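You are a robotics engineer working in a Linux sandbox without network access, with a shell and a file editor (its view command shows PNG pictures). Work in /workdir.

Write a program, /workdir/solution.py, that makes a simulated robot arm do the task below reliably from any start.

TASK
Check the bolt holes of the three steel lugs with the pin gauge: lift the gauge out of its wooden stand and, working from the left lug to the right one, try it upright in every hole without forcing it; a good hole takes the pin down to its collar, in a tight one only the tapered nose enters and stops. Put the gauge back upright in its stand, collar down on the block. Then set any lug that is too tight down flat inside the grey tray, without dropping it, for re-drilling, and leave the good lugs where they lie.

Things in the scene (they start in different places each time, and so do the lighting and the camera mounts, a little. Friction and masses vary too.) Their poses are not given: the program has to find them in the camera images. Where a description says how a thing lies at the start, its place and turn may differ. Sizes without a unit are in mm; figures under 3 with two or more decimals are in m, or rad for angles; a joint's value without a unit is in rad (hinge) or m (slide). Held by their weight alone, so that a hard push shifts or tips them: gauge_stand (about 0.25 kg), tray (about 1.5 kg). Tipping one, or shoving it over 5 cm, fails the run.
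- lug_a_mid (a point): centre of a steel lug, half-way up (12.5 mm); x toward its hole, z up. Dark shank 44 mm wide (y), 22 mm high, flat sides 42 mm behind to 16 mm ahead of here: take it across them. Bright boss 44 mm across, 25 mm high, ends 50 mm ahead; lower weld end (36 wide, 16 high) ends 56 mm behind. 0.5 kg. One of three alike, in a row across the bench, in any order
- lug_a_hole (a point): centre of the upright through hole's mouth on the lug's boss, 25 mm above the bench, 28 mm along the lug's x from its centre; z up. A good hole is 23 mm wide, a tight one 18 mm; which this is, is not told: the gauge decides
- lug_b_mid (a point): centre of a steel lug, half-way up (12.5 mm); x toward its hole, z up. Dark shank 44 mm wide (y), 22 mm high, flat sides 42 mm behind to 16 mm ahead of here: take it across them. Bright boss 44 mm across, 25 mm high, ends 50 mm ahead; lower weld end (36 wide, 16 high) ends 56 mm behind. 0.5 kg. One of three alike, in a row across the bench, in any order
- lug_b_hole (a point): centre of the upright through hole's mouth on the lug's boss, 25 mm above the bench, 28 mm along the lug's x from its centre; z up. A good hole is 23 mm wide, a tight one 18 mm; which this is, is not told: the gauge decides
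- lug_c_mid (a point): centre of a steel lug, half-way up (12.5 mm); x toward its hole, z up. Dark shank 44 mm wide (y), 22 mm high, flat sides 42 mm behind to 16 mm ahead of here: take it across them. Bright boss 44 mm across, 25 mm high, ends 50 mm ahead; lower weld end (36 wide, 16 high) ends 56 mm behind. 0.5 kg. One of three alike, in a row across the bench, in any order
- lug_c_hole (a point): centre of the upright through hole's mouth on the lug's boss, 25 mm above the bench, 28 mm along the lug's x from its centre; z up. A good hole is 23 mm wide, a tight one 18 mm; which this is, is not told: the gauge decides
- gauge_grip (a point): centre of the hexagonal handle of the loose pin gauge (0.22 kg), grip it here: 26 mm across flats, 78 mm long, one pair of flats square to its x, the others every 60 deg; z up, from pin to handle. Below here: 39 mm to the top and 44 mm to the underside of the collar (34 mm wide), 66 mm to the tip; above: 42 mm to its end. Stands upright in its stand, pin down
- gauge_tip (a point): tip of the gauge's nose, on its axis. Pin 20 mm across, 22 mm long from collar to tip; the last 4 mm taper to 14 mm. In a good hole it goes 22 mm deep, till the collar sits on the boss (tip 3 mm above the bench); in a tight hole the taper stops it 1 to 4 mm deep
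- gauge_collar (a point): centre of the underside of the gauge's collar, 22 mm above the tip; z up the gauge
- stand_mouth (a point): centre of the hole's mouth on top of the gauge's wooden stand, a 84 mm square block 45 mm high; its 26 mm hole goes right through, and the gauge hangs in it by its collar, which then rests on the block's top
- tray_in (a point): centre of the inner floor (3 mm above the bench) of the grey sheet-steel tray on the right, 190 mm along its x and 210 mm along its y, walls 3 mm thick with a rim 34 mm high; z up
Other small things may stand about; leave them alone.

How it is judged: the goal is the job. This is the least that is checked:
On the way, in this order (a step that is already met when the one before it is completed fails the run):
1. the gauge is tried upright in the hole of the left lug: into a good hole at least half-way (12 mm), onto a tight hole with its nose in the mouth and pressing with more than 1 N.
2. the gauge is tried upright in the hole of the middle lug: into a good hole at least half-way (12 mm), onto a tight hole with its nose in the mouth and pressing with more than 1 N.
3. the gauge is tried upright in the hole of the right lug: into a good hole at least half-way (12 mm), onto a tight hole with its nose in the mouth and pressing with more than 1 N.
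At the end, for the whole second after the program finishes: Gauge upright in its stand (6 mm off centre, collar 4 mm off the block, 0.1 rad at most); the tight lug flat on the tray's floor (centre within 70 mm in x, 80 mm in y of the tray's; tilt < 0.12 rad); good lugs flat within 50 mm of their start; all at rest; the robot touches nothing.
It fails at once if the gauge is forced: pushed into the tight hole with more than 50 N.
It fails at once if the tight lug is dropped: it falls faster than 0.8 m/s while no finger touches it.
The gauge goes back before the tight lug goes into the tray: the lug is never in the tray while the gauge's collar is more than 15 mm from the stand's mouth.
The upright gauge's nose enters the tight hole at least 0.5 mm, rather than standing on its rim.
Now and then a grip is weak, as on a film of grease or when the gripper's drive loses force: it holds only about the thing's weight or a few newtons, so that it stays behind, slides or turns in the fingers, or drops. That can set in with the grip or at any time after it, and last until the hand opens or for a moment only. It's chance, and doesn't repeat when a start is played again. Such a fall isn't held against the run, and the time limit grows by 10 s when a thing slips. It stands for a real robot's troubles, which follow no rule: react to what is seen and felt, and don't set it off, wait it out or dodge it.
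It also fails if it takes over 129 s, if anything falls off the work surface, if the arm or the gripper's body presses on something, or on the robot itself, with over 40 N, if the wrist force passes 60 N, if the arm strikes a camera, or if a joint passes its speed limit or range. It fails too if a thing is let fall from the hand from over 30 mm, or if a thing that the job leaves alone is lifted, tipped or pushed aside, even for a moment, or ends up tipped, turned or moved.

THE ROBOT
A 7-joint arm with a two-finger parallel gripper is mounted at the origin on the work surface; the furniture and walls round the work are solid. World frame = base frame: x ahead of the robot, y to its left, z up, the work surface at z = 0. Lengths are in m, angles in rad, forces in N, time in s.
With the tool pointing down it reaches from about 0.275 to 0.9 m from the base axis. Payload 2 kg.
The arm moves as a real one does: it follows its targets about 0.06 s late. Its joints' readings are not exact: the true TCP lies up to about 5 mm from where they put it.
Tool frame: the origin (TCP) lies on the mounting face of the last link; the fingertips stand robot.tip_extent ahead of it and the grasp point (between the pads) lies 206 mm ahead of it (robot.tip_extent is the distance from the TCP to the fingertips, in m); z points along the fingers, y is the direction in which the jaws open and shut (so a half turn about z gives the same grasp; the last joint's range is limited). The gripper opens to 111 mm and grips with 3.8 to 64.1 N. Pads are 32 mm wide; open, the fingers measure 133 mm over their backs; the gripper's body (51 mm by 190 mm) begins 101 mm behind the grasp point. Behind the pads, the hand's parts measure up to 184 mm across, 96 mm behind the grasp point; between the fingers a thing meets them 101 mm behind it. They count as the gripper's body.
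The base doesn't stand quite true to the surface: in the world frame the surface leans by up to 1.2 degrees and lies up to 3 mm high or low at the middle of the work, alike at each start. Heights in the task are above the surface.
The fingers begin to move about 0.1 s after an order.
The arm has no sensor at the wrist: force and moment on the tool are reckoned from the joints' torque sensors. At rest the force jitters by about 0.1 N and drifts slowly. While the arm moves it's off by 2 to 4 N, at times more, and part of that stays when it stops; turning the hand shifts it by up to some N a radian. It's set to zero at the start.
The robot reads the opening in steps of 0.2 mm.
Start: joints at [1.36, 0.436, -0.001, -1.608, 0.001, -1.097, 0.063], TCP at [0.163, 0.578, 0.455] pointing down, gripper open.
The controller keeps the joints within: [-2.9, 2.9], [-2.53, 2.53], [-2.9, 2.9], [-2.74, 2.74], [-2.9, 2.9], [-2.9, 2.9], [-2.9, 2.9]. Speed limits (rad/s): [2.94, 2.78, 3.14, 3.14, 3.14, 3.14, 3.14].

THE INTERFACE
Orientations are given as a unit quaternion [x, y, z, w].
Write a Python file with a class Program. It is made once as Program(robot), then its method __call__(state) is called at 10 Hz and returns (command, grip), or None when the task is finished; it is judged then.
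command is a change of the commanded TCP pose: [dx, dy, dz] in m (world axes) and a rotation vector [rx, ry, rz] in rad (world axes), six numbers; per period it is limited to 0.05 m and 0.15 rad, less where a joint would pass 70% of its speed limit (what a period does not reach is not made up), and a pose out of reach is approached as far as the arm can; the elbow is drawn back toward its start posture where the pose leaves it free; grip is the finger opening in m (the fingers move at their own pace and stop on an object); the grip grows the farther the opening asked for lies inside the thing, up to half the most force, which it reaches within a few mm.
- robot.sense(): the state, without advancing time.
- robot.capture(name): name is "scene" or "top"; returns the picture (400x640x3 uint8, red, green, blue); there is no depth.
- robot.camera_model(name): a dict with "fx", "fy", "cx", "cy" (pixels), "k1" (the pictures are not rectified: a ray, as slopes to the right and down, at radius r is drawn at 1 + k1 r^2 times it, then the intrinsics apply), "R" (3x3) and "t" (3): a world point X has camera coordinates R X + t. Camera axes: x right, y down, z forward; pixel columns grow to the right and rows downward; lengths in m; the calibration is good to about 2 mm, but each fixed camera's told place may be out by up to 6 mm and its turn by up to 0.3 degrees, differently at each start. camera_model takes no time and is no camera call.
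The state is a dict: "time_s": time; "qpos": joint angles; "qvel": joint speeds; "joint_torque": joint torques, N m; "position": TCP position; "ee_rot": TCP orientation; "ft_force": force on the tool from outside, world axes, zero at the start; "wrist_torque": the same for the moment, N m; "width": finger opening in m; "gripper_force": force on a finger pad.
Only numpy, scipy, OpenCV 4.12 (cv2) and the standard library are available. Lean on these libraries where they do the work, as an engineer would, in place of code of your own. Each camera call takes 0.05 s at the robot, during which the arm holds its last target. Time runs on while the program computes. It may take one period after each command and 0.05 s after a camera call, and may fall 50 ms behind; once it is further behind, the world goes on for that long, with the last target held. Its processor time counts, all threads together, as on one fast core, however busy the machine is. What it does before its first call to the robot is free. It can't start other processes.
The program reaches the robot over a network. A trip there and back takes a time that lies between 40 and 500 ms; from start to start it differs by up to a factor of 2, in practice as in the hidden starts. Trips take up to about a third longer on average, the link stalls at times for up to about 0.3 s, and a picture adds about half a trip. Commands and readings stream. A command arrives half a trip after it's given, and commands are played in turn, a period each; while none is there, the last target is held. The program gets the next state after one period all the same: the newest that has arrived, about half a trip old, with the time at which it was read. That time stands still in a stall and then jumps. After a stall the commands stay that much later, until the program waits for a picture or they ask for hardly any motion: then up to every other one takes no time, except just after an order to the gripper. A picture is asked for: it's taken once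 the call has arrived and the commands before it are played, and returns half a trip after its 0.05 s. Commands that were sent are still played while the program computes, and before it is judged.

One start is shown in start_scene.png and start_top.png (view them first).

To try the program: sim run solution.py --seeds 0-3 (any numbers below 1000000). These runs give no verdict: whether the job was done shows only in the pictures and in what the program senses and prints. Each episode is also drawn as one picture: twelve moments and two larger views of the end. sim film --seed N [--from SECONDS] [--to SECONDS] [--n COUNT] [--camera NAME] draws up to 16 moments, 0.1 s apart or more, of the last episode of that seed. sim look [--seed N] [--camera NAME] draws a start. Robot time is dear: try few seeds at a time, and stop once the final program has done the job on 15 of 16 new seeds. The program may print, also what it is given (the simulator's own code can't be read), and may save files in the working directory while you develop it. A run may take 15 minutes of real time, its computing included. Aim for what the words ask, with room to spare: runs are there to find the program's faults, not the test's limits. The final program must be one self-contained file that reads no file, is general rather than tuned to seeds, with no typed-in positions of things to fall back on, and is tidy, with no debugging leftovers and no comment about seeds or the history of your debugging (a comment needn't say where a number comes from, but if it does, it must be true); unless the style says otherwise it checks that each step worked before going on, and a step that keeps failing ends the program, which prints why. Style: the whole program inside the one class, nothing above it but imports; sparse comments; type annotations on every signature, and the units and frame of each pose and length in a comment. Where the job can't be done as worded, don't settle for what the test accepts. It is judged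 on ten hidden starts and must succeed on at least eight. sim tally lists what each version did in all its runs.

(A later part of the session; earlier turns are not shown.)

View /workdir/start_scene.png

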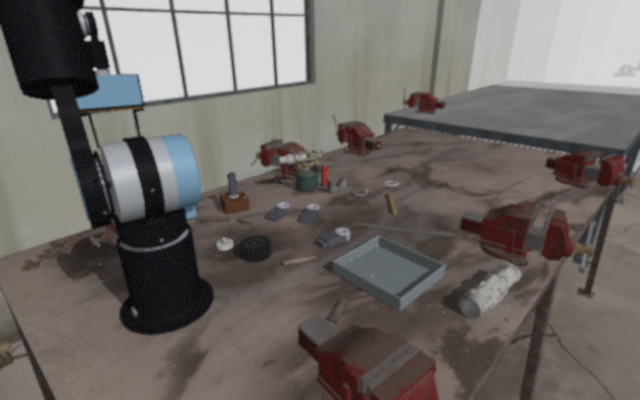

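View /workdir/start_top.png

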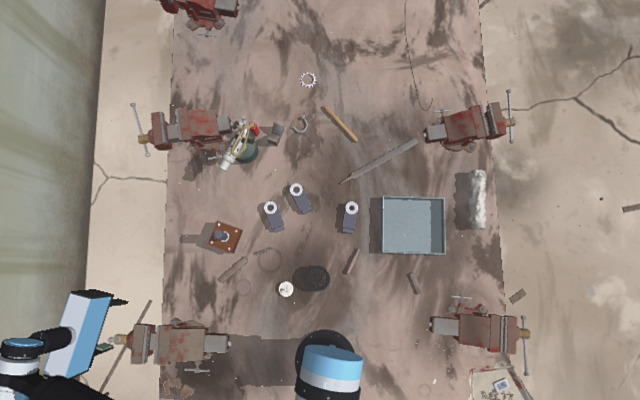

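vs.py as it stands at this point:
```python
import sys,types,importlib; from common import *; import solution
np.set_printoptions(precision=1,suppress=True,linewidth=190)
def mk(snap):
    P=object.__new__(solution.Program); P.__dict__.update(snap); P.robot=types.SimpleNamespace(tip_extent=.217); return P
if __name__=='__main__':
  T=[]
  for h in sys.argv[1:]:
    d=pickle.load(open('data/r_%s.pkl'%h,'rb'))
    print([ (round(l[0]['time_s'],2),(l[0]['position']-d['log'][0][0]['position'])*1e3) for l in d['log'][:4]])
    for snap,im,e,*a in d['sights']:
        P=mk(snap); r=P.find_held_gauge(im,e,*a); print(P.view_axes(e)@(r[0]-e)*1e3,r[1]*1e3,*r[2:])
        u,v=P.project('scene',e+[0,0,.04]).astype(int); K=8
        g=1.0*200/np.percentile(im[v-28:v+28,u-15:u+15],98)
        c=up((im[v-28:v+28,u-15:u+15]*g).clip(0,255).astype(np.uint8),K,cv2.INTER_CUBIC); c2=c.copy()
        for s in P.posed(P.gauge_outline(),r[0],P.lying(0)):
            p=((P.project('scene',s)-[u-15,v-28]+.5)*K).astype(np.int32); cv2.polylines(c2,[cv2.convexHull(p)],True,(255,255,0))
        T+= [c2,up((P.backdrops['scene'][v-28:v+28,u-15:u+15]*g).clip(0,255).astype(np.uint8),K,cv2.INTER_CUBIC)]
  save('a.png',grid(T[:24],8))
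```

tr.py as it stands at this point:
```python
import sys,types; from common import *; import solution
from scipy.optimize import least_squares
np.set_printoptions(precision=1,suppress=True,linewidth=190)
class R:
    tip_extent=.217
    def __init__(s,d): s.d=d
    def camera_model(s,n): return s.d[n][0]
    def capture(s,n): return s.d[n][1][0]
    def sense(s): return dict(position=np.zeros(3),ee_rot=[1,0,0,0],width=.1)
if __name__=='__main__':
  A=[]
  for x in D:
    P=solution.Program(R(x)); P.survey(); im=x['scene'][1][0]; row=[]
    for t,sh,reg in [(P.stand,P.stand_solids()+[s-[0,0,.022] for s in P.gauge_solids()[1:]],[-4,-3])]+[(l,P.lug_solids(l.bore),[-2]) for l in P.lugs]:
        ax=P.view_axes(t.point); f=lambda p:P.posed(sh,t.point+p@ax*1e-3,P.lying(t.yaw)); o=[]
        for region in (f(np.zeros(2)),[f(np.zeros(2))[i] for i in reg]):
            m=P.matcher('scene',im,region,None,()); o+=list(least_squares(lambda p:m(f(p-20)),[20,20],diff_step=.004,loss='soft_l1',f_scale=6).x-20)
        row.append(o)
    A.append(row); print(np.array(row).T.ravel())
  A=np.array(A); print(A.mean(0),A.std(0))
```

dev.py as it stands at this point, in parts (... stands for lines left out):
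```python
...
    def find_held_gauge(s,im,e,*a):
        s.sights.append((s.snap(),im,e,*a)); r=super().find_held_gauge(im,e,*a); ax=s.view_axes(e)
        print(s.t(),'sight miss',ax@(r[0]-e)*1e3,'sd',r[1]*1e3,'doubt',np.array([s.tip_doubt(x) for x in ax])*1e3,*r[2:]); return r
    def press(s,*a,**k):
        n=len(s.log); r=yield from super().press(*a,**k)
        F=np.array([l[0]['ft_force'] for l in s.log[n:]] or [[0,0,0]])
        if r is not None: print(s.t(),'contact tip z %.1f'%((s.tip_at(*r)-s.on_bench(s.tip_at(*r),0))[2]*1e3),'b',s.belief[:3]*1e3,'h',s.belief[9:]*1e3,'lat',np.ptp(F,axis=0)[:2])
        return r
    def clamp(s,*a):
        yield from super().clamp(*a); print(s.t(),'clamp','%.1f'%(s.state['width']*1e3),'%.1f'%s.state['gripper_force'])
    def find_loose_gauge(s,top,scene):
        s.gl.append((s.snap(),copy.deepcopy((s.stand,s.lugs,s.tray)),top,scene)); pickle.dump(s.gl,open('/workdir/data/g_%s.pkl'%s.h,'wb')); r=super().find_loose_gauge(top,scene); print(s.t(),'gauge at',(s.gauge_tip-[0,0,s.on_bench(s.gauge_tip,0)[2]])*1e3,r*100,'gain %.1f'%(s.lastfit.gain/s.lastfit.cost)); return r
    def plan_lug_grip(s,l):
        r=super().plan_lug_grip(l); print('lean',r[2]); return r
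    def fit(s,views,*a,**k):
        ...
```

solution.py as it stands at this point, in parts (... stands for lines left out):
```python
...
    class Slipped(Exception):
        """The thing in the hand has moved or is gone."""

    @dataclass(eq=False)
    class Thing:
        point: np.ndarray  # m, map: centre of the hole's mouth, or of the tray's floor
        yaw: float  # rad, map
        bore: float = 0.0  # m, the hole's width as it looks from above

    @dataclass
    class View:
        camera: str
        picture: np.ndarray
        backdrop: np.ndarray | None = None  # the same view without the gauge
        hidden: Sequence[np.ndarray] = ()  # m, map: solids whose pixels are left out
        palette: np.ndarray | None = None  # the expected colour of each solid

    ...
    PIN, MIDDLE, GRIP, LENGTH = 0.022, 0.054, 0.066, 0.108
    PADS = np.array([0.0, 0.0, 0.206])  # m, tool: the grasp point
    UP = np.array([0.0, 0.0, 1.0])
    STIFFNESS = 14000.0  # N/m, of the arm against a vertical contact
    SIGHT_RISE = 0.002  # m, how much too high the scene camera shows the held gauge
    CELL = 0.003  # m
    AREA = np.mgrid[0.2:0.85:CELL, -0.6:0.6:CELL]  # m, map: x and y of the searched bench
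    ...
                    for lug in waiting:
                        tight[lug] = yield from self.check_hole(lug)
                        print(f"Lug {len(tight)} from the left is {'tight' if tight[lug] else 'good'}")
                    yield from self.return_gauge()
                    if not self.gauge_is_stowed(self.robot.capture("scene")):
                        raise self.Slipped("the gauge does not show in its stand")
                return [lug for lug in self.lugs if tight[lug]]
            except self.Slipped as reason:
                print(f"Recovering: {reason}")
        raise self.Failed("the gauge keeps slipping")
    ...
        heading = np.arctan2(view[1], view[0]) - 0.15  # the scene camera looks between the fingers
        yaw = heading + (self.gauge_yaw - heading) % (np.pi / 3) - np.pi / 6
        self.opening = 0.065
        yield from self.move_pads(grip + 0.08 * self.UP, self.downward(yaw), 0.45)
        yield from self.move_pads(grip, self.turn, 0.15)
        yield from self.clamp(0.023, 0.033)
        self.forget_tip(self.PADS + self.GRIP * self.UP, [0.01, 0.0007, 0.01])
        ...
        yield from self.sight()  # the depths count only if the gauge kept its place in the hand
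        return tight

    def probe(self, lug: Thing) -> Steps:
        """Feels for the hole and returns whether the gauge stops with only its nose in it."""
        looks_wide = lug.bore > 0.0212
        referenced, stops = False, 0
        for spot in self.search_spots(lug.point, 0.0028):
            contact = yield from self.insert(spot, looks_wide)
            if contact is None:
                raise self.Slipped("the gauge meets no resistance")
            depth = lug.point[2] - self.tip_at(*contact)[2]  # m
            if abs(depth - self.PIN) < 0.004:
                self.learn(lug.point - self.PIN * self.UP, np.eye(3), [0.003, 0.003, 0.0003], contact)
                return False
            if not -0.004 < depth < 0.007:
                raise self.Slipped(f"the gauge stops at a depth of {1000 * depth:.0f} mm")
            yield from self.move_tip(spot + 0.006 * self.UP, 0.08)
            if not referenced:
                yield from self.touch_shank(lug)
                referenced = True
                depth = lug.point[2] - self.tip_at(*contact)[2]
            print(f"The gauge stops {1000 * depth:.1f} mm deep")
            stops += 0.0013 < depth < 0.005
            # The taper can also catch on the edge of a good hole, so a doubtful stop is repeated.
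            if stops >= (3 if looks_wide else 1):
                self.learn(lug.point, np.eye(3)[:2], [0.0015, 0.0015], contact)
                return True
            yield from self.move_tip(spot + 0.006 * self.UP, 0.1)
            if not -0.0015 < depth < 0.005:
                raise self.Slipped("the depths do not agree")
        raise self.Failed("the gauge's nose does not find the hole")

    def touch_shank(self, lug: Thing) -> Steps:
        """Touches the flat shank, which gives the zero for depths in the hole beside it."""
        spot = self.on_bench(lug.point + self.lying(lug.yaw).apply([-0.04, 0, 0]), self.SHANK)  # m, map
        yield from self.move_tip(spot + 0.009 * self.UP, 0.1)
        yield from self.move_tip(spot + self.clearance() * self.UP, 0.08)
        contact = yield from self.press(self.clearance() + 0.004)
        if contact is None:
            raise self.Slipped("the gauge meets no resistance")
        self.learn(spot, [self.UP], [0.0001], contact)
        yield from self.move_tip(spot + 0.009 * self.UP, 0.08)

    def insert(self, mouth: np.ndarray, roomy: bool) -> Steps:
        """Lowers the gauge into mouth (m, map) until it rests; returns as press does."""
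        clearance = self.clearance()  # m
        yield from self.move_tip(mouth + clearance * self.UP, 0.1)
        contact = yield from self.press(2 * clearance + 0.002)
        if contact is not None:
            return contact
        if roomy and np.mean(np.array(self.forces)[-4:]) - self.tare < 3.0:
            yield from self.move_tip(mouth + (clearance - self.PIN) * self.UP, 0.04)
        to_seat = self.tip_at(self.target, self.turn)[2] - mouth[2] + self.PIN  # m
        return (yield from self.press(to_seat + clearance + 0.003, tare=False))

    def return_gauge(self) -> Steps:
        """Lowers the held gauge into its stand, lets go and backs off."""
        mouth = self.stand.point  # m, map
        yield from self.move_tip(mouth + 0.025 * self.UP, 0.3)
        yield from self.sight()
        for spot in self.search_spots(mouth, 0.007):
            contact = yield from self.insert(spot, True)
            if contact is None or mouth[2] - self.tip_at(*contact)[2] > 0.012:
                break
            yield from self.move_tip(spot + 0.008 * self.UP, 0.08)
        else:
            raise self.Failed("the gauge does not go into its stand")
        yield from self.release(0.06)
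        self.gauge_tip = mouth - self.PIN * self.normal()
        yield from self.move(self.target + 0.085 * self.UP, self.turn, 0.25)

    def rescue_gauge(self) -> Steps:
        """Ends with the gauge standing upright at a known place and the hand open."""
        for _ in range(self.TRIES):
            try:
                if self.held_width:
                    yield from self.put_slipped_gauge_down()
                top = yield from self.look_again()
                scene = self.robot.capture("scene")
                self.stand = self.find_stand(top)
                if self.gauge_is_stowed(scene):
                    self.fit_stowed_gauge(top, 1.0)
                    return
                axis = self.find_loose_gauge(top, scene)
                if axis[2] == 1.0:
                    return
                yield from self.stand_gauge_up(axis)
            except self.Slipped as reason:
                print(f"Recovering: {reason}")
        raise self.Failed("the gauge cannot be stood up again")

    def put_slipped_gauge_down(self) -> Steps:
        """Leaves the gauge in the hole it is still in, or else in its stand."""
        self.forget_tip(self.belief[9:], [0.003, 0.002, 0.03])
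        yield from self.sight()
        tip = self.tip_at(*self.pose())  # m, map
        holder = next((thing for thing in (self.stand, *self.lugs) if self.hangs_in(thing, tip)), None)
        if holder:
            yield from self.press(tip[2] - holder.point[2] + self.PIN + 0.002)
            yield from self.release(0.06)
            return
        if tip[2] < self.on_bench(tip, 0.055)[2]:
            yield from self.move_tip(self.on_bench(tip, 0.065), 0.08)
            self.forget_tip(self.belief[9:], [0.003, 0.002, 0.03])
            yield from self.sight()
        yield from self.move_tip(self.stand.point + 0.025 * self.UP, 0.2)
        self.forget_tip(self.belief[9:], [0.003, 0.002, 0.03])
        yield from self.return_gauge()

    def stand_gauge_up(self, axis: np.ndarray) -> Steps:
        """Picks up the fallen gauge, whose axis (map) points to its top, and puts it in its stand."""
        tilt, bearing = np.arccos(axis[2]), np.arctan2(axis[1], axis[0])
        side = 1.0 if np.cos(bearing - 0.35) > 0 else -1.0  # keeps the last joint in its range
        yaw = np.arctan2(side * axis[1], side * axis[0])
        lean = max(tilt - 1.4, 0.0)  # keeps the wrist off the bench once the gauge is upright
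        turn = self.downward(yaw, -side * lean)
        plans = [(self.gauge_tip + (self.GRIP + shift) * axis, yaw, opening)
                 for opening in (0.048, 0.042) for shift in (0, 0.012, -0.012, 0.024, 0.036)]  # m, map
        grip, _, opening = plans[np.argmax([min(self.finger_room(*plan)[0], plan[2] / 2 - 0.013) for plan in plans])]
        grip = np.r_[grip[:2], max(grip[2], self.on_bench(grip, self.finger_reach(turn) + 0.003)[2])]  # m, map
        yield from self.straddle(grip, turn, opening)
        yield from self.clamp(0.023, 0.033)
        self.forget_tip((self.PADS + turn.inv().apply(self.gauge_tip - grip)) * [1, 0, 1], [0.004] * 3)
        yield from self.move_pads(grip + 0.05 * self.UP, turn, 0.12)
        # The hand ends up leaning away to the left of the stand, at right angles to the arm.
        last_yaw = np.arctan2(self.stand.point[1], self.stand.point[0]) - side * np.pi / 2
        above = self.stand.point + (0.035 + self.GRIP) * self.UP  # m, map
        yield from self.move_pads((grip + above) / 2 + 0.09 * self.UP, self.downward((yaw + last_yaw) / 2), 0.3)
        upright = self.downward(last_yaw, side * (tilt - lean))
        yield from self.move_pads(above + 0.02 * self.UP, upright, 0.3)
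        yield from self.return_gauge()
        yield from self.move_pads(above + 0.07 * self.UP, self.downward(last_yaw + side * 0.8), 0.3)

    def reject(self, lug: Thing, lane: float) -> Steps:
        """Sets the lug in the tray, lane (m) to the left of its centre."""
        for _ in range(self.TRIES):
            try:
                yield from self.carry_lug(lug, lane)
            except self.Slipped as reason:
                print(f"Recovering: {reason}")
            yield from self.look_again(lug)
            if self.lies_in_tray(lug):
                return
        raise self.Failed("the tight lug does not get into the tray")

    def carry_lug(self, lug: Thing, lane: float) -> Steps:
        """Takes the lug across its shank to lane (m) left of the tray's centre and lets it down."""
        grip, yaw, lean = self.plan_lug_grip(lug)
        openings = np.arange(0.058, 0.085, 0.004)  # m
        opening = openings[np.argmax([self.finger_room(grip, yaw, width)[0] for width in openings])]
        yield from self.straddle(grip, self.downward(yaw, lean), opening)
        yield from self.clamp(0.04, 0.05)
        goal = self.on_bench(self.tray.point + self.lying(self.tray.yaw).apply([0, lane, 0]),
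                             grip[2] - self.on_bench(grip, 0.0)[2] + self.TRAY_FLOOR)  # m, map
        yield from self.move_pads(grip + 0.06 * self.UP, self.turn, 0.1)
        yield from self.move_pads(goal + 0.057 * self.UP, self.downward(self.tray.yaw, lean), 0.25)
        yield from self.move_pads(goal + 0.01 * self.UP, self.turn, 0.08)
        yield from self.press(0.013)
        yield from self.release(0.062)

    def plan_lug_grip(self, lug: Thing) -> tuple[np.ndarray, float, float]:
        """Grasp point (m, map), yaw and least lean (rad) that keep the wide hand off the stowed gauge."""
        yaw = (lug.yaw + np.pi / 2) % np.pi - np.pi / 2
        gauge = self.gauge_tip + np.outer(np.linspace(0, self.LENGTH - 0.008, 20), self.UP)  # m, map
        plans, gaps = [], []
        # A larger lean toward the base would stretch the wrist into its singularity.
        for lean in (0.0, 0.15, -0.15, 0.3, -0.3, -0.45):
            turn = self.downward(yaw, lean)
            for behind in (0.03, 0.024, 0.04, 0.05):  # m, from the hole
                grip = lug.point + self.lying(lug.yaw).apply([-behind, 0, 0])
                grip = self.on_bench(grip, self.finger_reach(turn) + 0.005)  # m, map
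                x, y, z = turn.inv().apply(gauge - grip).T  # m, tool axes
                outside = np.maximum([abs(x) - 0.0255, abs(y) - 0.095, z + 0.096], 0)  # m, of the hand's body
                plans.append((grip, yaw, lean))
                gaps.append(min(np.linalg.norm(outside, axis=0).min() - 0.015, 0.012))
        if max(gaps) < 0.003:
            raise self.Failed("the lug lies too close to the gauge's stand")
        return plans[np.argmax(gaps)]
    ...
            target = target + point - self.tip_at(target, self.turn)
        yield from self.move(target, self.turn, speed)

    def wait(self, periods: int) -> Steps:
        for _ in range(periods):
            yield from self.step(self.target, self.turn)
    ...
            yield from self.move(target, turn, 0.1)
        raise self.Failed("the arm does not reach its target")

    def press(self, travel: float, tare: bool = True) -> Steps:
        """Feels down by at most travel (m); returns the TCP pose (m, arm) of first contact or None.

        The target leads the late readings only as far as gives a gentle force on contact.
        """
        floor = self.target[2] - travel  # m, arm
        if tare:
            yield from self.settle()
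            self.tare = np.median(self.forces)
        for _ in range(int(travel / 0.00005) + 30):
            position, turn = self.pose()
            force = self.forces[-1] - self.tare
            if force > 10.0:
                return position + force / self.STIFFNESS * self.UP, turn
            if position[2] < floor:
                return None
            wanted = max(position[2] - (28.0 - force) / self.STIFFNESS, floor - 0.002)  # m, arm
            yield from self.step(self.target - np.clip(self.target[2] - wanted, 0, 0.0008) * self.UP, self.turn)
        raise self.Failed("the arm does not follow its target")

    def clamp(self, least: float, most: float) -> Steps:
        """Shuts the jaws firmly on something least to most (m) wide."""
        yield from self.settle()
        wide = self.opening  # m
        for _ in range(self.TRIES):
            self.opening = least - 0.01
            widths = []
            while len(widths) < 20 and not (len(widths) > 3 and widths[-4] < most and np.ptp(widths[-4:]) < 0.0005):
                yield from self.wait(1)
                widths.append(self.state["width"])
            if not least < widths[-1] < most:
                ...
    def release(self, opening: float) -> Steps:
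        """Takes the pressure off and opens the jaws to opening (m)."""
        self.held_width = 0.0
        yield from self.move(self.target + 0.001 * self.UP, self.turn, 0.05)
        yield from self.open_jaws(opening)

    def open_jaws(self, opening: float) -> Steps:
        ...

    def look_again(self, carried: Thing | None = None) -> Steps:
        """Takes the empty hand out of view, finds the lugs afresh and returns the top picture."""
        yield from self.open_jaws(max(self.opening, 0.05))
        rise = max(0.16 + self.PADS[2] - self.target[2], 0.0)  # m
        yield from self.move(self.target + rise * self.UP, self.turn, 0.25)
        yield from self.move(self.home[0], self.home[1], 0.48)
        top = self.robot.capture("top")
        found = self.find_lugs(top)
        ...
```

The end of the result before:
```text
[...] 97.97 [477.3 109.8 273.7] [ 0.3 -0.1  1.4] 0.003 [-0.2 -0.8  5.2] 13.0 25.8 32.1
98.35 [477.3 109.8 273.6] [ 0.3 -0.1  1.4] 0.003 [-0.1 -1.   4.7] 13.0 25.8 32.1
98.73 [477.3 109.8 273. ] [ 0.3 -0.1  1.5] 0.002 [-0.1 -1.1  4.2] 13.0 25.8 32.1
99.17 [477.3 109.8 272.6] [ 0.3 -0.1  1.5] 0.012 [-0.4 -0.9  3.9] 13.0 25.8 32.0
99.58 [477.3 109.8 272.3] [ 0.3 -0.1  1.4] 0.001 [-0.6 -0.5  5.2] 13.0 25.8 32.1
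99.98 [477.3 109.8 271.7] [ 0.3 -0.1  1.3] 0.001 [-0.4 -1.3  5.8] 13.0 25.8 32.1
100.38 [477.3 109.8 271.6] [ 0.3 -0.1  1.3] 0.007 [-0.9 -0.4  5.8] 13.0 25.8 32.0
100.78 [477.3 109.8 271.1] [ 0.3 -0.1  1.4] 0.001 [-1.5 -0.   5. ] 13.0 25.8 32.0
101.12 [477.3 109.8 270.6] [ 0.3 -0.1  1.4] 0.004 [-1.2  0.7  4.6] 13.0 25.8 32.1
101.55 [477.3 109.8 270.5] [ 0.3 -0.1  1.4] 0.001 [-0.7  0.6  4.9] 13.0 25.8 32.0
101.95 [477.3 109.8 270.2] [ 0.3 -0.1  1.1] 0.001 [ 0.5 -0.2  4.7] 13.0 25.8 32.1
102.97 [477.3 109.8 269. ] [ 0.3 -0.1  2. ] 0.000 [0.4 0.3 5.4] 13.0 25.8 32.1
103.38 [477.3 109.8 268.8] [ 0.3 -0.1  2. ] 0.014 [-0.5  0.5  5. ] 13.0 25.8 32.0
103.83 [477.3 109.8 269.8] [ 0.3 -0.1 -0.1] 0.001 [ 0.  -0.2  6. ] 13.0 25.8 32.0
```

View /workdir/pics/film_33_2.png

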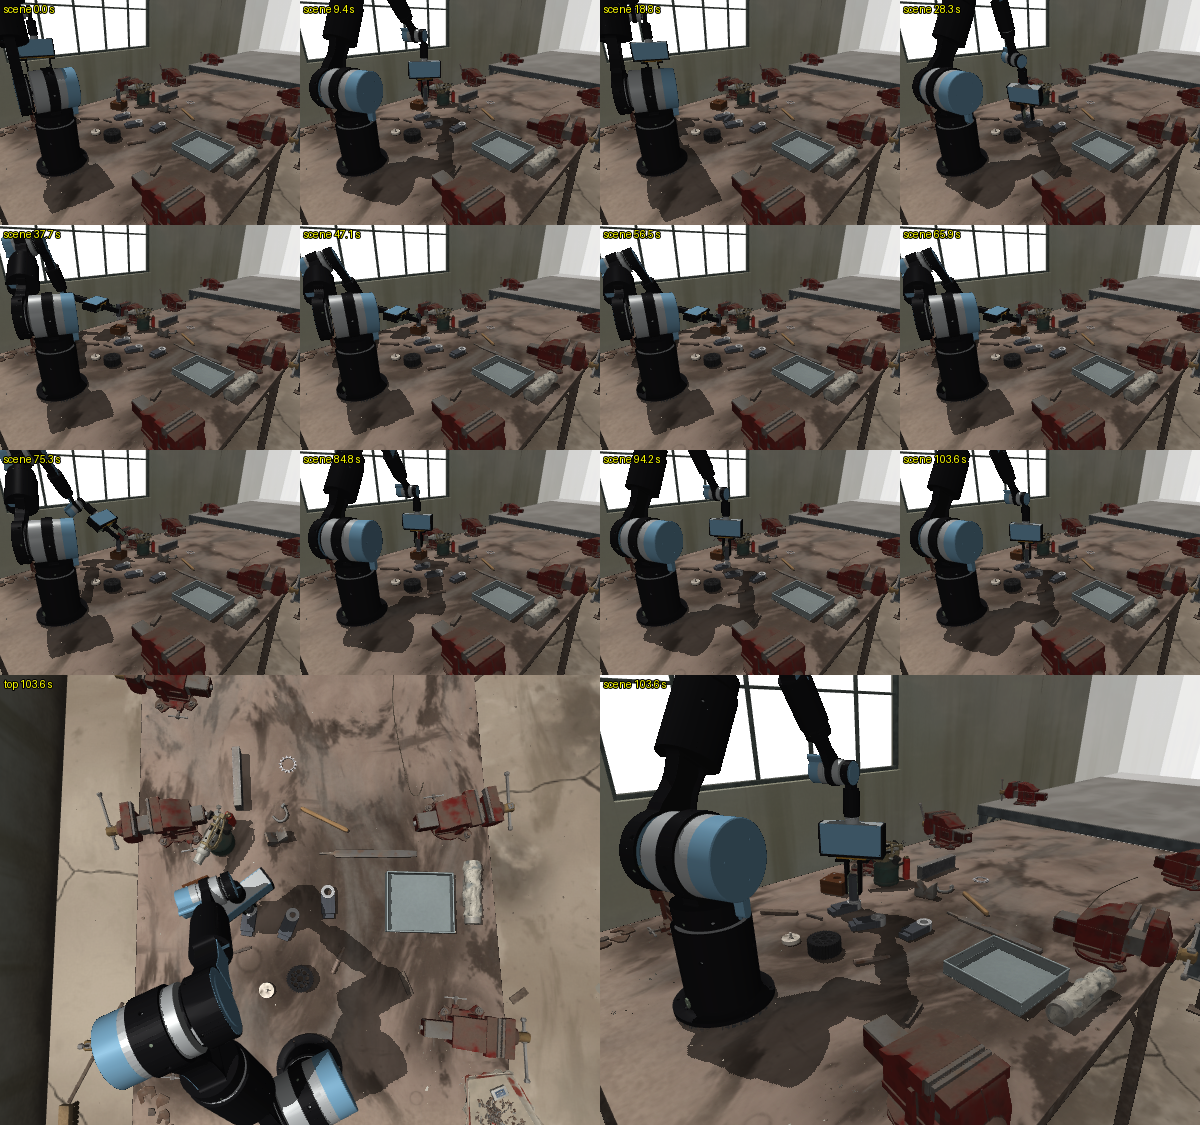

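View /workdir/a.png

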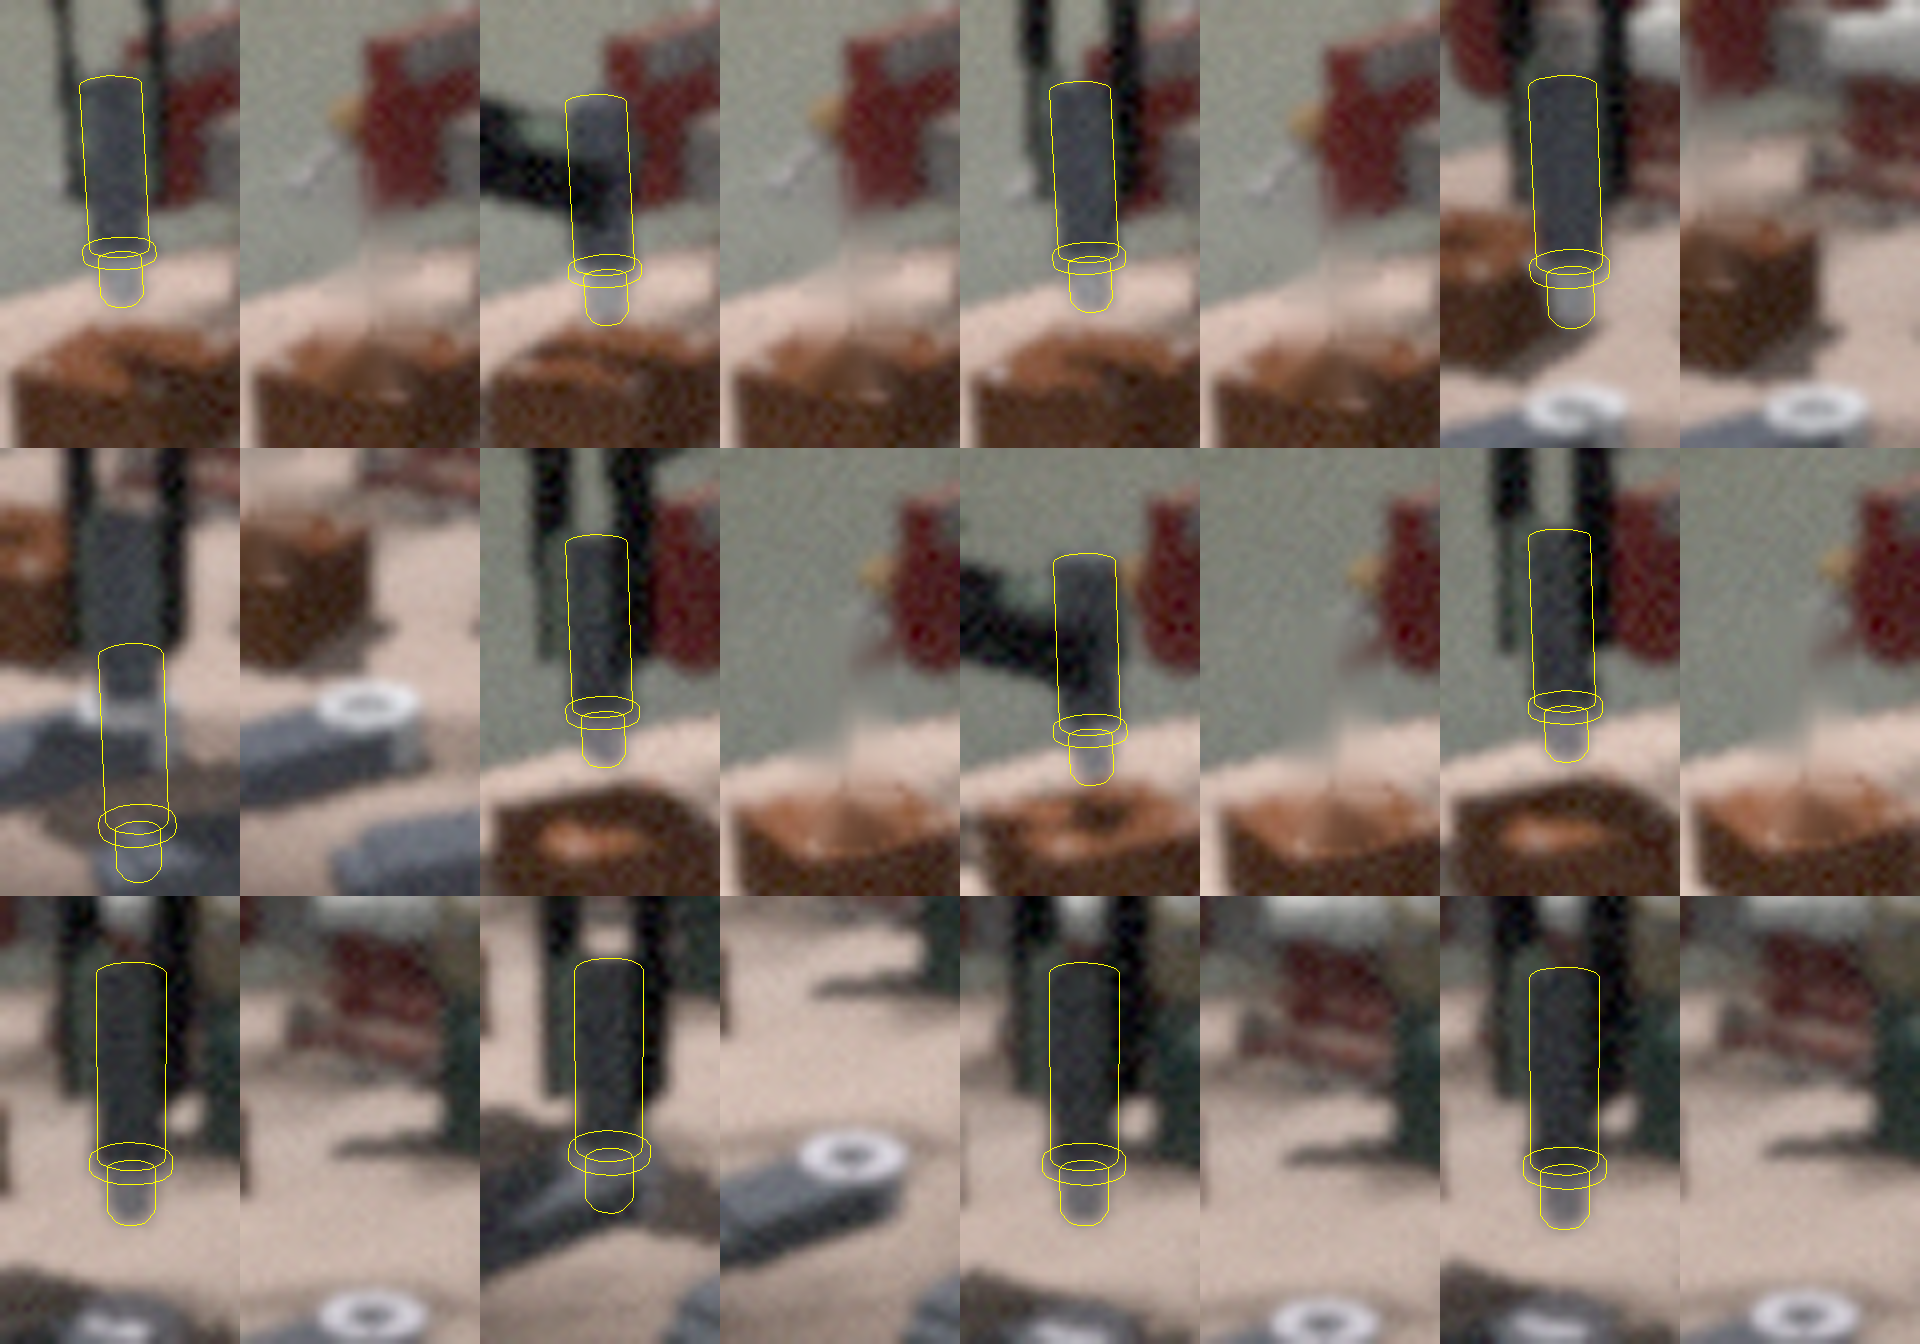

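```bash
cd /workdir; python3 - <<'E'
exec(open('ed.py').read())
rep('''    @dataclass
    class View:''','''    @dataclass
    class Touch:
        pose: tuple[np.ndarray, Rotation]  # m, arm: the TCP when the resistance set in
        firm: bool  # false if the held thing gave way in the fingers

    @dataclass
    class View:''')
rep('''    STIFFNESS = 14000.0  # N/m, of the arm against a vertical contact
''','''    LEAD = 0.0024  # m, the most the target goes below the last reading when feeling: about 25 N
''')
rep("    TRIES = 4\n","    TRIES = 4\n    TIME_LIMIT = 129.0  # s\n")
between("    def press(","    def clamp(",'''    def press(self, travel: float, tare: bool = True) -> Steps:
        """Feels down by at most travel (m) and returns the Touch, or None if there is none.

        Readings come late, so it is the target's lead over them that keeps the force gentle.
        """
        floor = self.target[2] - travel  # m, arm
        if tare:
            yield from self.settle()
            self.tare = np.median(self.forces)
        free = self.pose()
        for _ in range(int(travel / 0.0001) + 30):
            height = self.state["position"][2]  # m, arm
            if self.forces[-1] - self.tare > 10.0:
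                return self.Touch(self.pose(), True)
            if self.load() < 4.5:
                free = self.pose()
            elif free[0][2] - height > 0.003:
                return self.Touch(free, False)
            if height < floor:
                return None
            wanted = max(height, floor) - self.LEAD  # m, arm
            yield from self.step(self.target - np.clip(self.target[2] - wanted, 0, 0.0008) * self.UP, self.turn)
        raise self.Failed("the arm does not follow its target")

    def load(self) -> float:
        """The smoothed upward force of contact."""
        return np.mean(np.array(self.forces)[-4:]) - self.tare

''')
between("    def probe(","    def plan_lug_grip",'''    def probe(self, lug: Thing) -> Steps:
        """Feels for the hole and returns whether the gauge stops with only its nose in it."""
        looks_wide = lug.bore > 0.0212
        referenced, stops = False, 0
        for spot in self.search_spots(lug.point, 0.0028):
            touch = yield from self.insert(spot, looks_wide)
            if touch is None:
                raise self.Slipped("the gauge meets no resistance")
            depth = self.depth(lug, touch)
            if abs(depth - self.PIN) < 0.004:
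                if touch.firm:
                    self.learn(lug.point - self.PIN * self.UP, np.eye(3), [0.003, 0.003, 0.0003], touch.pose)
                else:
                    print("The gauge slides in the fingers: gripping it again in the hole")
                    yield from self.leave_gauge(lug)
                    yield from self.take_gauge()
                return False
            if not touch.firm or not -0.004 < depth < 0.007:
                raise self.Slipped(f"the gauge slides or stops at a depth of {1000 * depth:.0f} mm")
            yield from self.move_tip(spot + 0.006 * self.UP, 0.08)
            if not referenced:
                yield from self.touch_shank(lug)
                yield from self.move_tip(spot + 0.006 * self.UP, 0.1)
                referenced, depth = True, self.depth(lug, touch)
            print(f"The gauge stops {1000 * depth:.1f} mm deep")
            if not -0.004 < depth < 0.005:
                raise self.Slipped("the depths do not agree")
            stops += depth > 0.0013
            # The taper can also catch on the edge of a good hole, so a doubtful stop is repeated.
            if stops >= (3 if looks_wide else 1):
                self.learn(lug.point, np.eye(3)[:2], [0.0015, 0.0015], touch.pose)
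                return True
        raise self.Failed("the gauge's nose does not find the hole")

    def depth(self, holder: Thing, touch: Touch) -> float:
        """How far (m) the gauge's tip was below the holder's mouth."""
        return holder.point[2] - self.tip_at(*touch.pose)[2]

    def touch_shank(self, lug: Thing) -> Steps:
        """Touches the flat shank, which gives the zero for depths in the hole beside it."""
        spot = self.on_bench(lug.point + self.lying(lug.yaw).apply([-0.04, 0, 0]), self.SHANK)  # m, map
        yield from self.move_tip(spot + 0.009 * self.UP, 0.1)
        yield from self.move_tip(spot + self.clearance() * self.UP, 0.08)
        touch = yield from self.press(self.clearance() + 0.005)
        if touch is None or not touch.firm:
            raise self.Slipped("the gauge slides in the fingers")
        self.learn(spot, [self.UP], [0.0001], touch.pose)
        yield from self.move_tip(spot + 0.009 * self.UP, 0.08)

    def insert(self, mouth: np.ndarray, roomy: bool) -> Steps:
        """Lowers the gauge into mouth (m, map) until it rests; returns as press does."""
        clearance = self.clearance()  # m
        yield from self.move_tip(mouth + clearance * self.UP, 0.1)
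        touch = yield from self.press(2 * clearance + 0.003)
        if touch is not None:
            return touch
        deep = mouth + (clearance - self.PIN) * self.UP  # m, map
        if roomy and self.load() < 3.0 and deep[2] < self.tip_at(self.target, self.turn)[2]:
            yield from self.move_tip(deep, 0.04)
        to_seat = self.tip_at(self.target, self.turn)[2] - mouth[2] + self.PIN  # m
        return (yield from self.press(to_seat + clearance + 0.005, tare=False))

    def return_gauge(self) -> Steps:
        """Lowers the held gauge into its stand and lets go."""
        yield from self.move_tip(self.stand.point + 0.025 * self.UP, 0.3)
        yield from self.sight()
        for spot in self.search_spots(self.stand.point, 0.007):
            touch = yield from self.insert(spot, True)
            if touch is None or self.depth(self.stand, touch) > 0.012:
                yield from self.leave_gauge(self.stand)
                return
            if not touch.firm:
                raise self.Slipped("the gauge slides in the fingers")
            yield from self.move_tip(spot + 0.008 * self.UP, 0.08)
        raise self.Failed("the gauge does not go into its stand")

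    def leave_gauge(self, holder: Thing) -> Steps:
        """Lets go of the gauge, whose collar rests on the holder."""
        self.gauge_tip = np.r_[self.tip_at(*self.pose())[:2], holder.point[2] - self.PIN]
        self.target, self.turn = self.target, self.turn
        yield from self.release(0.06)

    def rescue_gauge(self) -> Steps:
        """Ends with the gauge standing upright at a known place and the hand open."""
        for _ in range(self.TRIES):
            try:
                if self.held_width:
                    yield from self.put_slipped_gauge_down()
                    if self.turn.apply(self.UP)[2] < -0.95:
                        return
                top = yield from self.look_again()
                scene = self.robot.capture("scene")
                self.stand = self.find_stand(top)
                if self.gauge_is_stowed(scene):
                    self.fit_stowed_gauge(top, 1.0)
                    return
                axis = self.find_loose_gauge(top, scene)
                if axis[2] == 1.0:
                    return
                yield from self.stand_gauge_up(axis)
            except self.Slipped as reason:
                print(f"Recovering: {reason}")
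        raise self.Failed("the gauge cannot be stood up again")

    def put_slipped_gauge_down(self) -> Steps:
        """Leaves the gauge in the hole it is still in, or else in its stand."""
        yield from self.move_tip(self.on_bench(self.tip_at(self.target, self.turn), 0.07), 0.08)
        self.forget_tip(self.belief[9:], [0.002, 0.001, 0.03])
        yield from self.sight()
        tip = self.tip_at(*self.pose())  # m, map
        for holder in (self.stand, *self.lugs):
            if self.hangs_in(holder, tip):
                yield from self.press(tip[2] - holder.point[2] + self.PIN + 0.002)
                yield from self.leave_gauge(holder)
                return
        yield from self.move_tip(self.on_bench(tip, 0.07), 0.08)
        yield from self.move_tip(self.stand.point + 0.025 * self.UP, 0.2)
        self.forget_tip(self.belief[9:], [0.002, 0.001, 0.03])
        yield from self.return_gauge()

    def stand_gauge_up(self, axis: np.ndarray) -> Steps:
        """Picks up the fallen gauge, whose axis (map) points to its top, and puts it in its stand."""
        tilt, bearing = np.arccos(axis[2]), np.arctan2(axis[1], axis[0])
        side = 1.0 if np.cos(bearing - 0.35) > 0 else -1.0  # keeps the last joint in its range
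        yaw = np.arctan2(side * axis[1], side * axis[0])
        lean = max(tilt - 1.4, 0.0)  # keeps the wrist off the bench once the gauge is upright
        turn = self.downward(yaw, -side * lean)
        plans = [(self.gauge_tip + (self.GRIP + shift) * axis, yaw, opening)
                 for opening in (0.048, 0.042) for shift in (0, 0.012, -0.012, 0.024, 0.036)]  # m, map
        grip, _, opening = plans[np.argmax([min(self.finger_room(*plan)[0], plan[2] / 2 - 0.012) for plan in plans])]
        grip = np.r_[grip[:2], max(grip[2], self.on_bench(grip, self.finger_reach(turn) + 0.003)[2])]  # m, map
        yield from self.straddle(grip, turn, opening)
        yield from self.clamp(0.023, 0.033)
        self.forget_tip((self.PADS + turn.inv().apply(self.gauge_tip - grip)) * [1, 0, 1], [0.005, 0.002, 0.004])
        yield from self.move_pads(grip + 0.05 * self.UP, turn, 0.12)
        # The hand ends up leaning away to the left of the stand, at right angles to the arm.
        last_yaw = np.arctan2(self.stand.point[1], self.stand.point[0]) - side * np.pi / 2
        above = self.stand.point + 0.125 * self.UP  # m, map
        yield from self.move_pads((grip + above) / 2 + 0.08 * self.UP, self.downward((yaw + last_yaw) / 2), 0.3)
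        yield from self.move_pads(above, self.downward(last_yaw, side * (tilt - lean)), 0.3)
        yield from self.return_gauge()

    def reject(self, lug: Thing, lane: float) -> Steps:
        """Sets the lug in the tray, lane (m) to the left of its centre."""
        for _ in range(self.TRIES):
            try:
                yield from self.carry_lug(lug, lane)
                if self.state["time_s"] > self.TIME_LIMIT - 9:
                    print("No time is left for a look at the lug in the tray")
                    yield from self.back_off()
                    return
            except self.Slipped as reason:
                print(f"Recovering: {reason}")
            yield from self.look_again(lug)
            if self.lies_in_tray(lug):
                return
        raise self.Failed("the tight lug does not get into the tray")

    def carry_lug(self, lug: Thing, lane: float) -> Steps:
        """Takes the lug across its shank to lane (m) left of the tray's centre and lets it down."""
        grip, yaw, lean = self.plan_lug_grip(lug)
        openings = np.arange(0.058, 0.085, 0.004)  # m
        opening = openings[np.argmax([self.finger_room(grip, yaw, width)[0] for width in openings])]
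        yield from self.straddle(grip, self.downward(yaw, lean), opening)
        yield from self.clamp(0.04, 0.05)
        height = grip[2] - self.on_bench(grip, 0.0)[2] + self.TRAY_FLOOR  # m, above the bench
        goal = self.on_bench(self.tray.point + self.lying(self.tray.yaw).apply([0, lane, 0]), height)  # m, map
        yield from self.move_pads(grip + 0.06 * self.UP, self.turn, 0.1)
        yield from self.move_pads(goal + 0.057 * self.UP, self.downward(self.tray.yaw, lean), 0.25)
        yield from self.move_pads(goal + 0.012 * self.UP, self.turn, 0.08)
        yield from self.press(0.018)
        yield from self.release(0.062)

''')
rep("        self.target, self.turn = self.target, self.turn\n","")
rep('''                    yield from self.return_gauge()
                    if not self.gauge_is_stowed(self.robot.capture("scene")):
                        raise self.Slipped("the gauge does not show in its stand")
''','''                    yield from self.return_gauge()
                yield from self.back_off()
                if not self.gauge_is_stowed(self.robot.capture("scene")):
                    raise self.Slipped("the gauge does not show in its stand")
''')
rep('''        yield from self.move_pads(grip + 0.08 * self.UP, self.downward(yaw), 0.45)
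''','''        if np.linalg.norm(self.target + self.turn.apply(self.PADS) - grip) > 0.06:
            yield from self.move_pads(self.on_bench(grip, 0.17), self.downward(yaw), 0.45)
''')
rep('''        yield from self.open_jaws(max(self.opening, 0.05))
        rise = max(0.16 + self.PADS[2] - self.target[2], 0.0)  # m
        yield from self.move(self.target + rise * self.UP, self.turn, 0.25)
        yield from self.move(self.home[0], self.home[1], 0.48)
''','''        yield from self.open_jaws(max(self.opening, 0.05))
        yield from self.back_off()
        yield from self.move(*self.home, 0.48)
''')
rep("    def wait(self",'''    def back_off(self) -> Steps:
        """Raises the open hand clear of everything on the bench and sets it upright."""
        pads = self.target + self.turn.apply(self.PADS)  # m, arm
        rise = max(self.on_bench(pads, 0.175)[2] - pads[2], 0.0) * self.UP  # m
        yield from self.move(self.target + rise, self.turn, 0.25)
        if self.turn.apply(self.UP)[2] > -0.95:
            jaws = self.turn.apply([0, 1, 0])
            yield from self.move_pads(pads + rise + 0.04 * self.UP, self.downward(np.arctan2(jaws[0], -jaws[1])), 0.35)

    def wait(self''')
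rep('''        yield from self.move(self.target + 0.001 * self.UP, self.turn, 0.05)
''','''        yield from self.move(self.target + 0.0015 * self.UP, self.turn, 0.05)
''')
rep("(0.03, 0.024, 0.04, 0.05)","(0.03, 0.024, 0.04, 0.053)")
rep("- 0.015, 0.012))","- 0.015, 0.01))")
done()
d=open('dev.py').read()
d=d.replace("(s.tip_at(*r)-s.on_bench(s.tip_at(*r),0))[2]*1e3),","(s.tip_at(*r.pose)-s.on_bench(s.tip_at(*r.pose),0))[2]*1e3),'' if r.firm else 'SLIDE',")
open('dev.py','w').write(d)
E
cat > tf.py <<'E'
from vs import *; from tr import R
import glob
for x in D:
    P=solution.Program(R(x)); P.survey(); print(P.plan_lug_grip(P.lugs[0])[2],end=' ')
from scipy.optimize import least_squares
P=solution.Program(R(D[0])); P.survey()
save('z.png',np.hstack([up(D[0]['top'][1][0][110:180,210:290],8),up(D[0]['scene'][1][0][130:200,250:330]*2,8)]))
# cost ratio of the best far match to the best near match
for f in glob.glob('data/r_*.pkl'):
    d=pickle.load(open(f,'rb')); o=[]
    Q=solution.Program(R({n:(d['told'][n],[[p[2] for p in d['pics'] if p[1]==n][0]]) for n in d['told']})); Q.survey()
    for snap,im,e in d['sights']:
        M=mk(snap); ax=M.view_axes(e); pos,turn=M.pose(); hand=M.posed(M.finger_solids(M.state['width']),pos-M.offset_rows(e)@M.belief[:9],turn)
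        v=M.View('scene',im,Q.backdrops['scene'],hand,Q.palette); mv=np.array([ax[0],M.normal()]); so=lambda p:M.posed(M.gauge_outline(),e+p@mv,M.lying(0))
        st=np.mgrid[-0.008:0.009:0.004,-0.048:0.031:0.006].reshape(2,-1).T
        m=M.matcher(v,[np.vstack([s for a in(-.012,.012) for b in(-.045,0) for s in so(np.array([a,b]))])])
        c=np.array([np.abs(m(so(p))).sum() for p in st]); near=abs(st[:,1])<.007; far=abs(st[:,1])>.015
        o.append(c[far].min()/c[near].min())
    print(f[7:13],np.round(o,2).tolist())
E
OMP_NUM_THREADS=1 python3 tf.py
```

View /workdir/z.png

```text
0.0 0.0 0.0 0.0 0.0 0.0 0.3 0.0 0.0 0.15 0.0 0.0 84f267 [1.22, 1.14, 1.08, 1.19, 1.21, 1.18, 1.18, 1.23]
49ca51 [1.13, 1.18, 1.16, 1.21, 1.13, 1.24, 1.25, 1.21, 1.17, 1.16]
34de3d [1.2, 1.11, 1.06, 1.11, 1.29, 1.22, 1.1, 1.09, 1.17, 1.17, 1.11, 1.1, 1.22]
fd4846 [1.24, 1.25, 1.22, 1.42, 0.87]
d21804 [1.18, 1.36, 1.36, 1.24, 1.25, 1.18, 1.19, 1.14]
cd4c93 [1.11, 1.33, 1.27, 1.15, 1.17, 1.12, 1.1, 1.12]
44dced [1.21, 1.25, 1.23, 1.31, 1.32, 1.28, 1.32, 1.23]
27b7be [1.23, 1.48, 1.37, 1.35, 1.29, 1.34, 1.42, 1.28]
```

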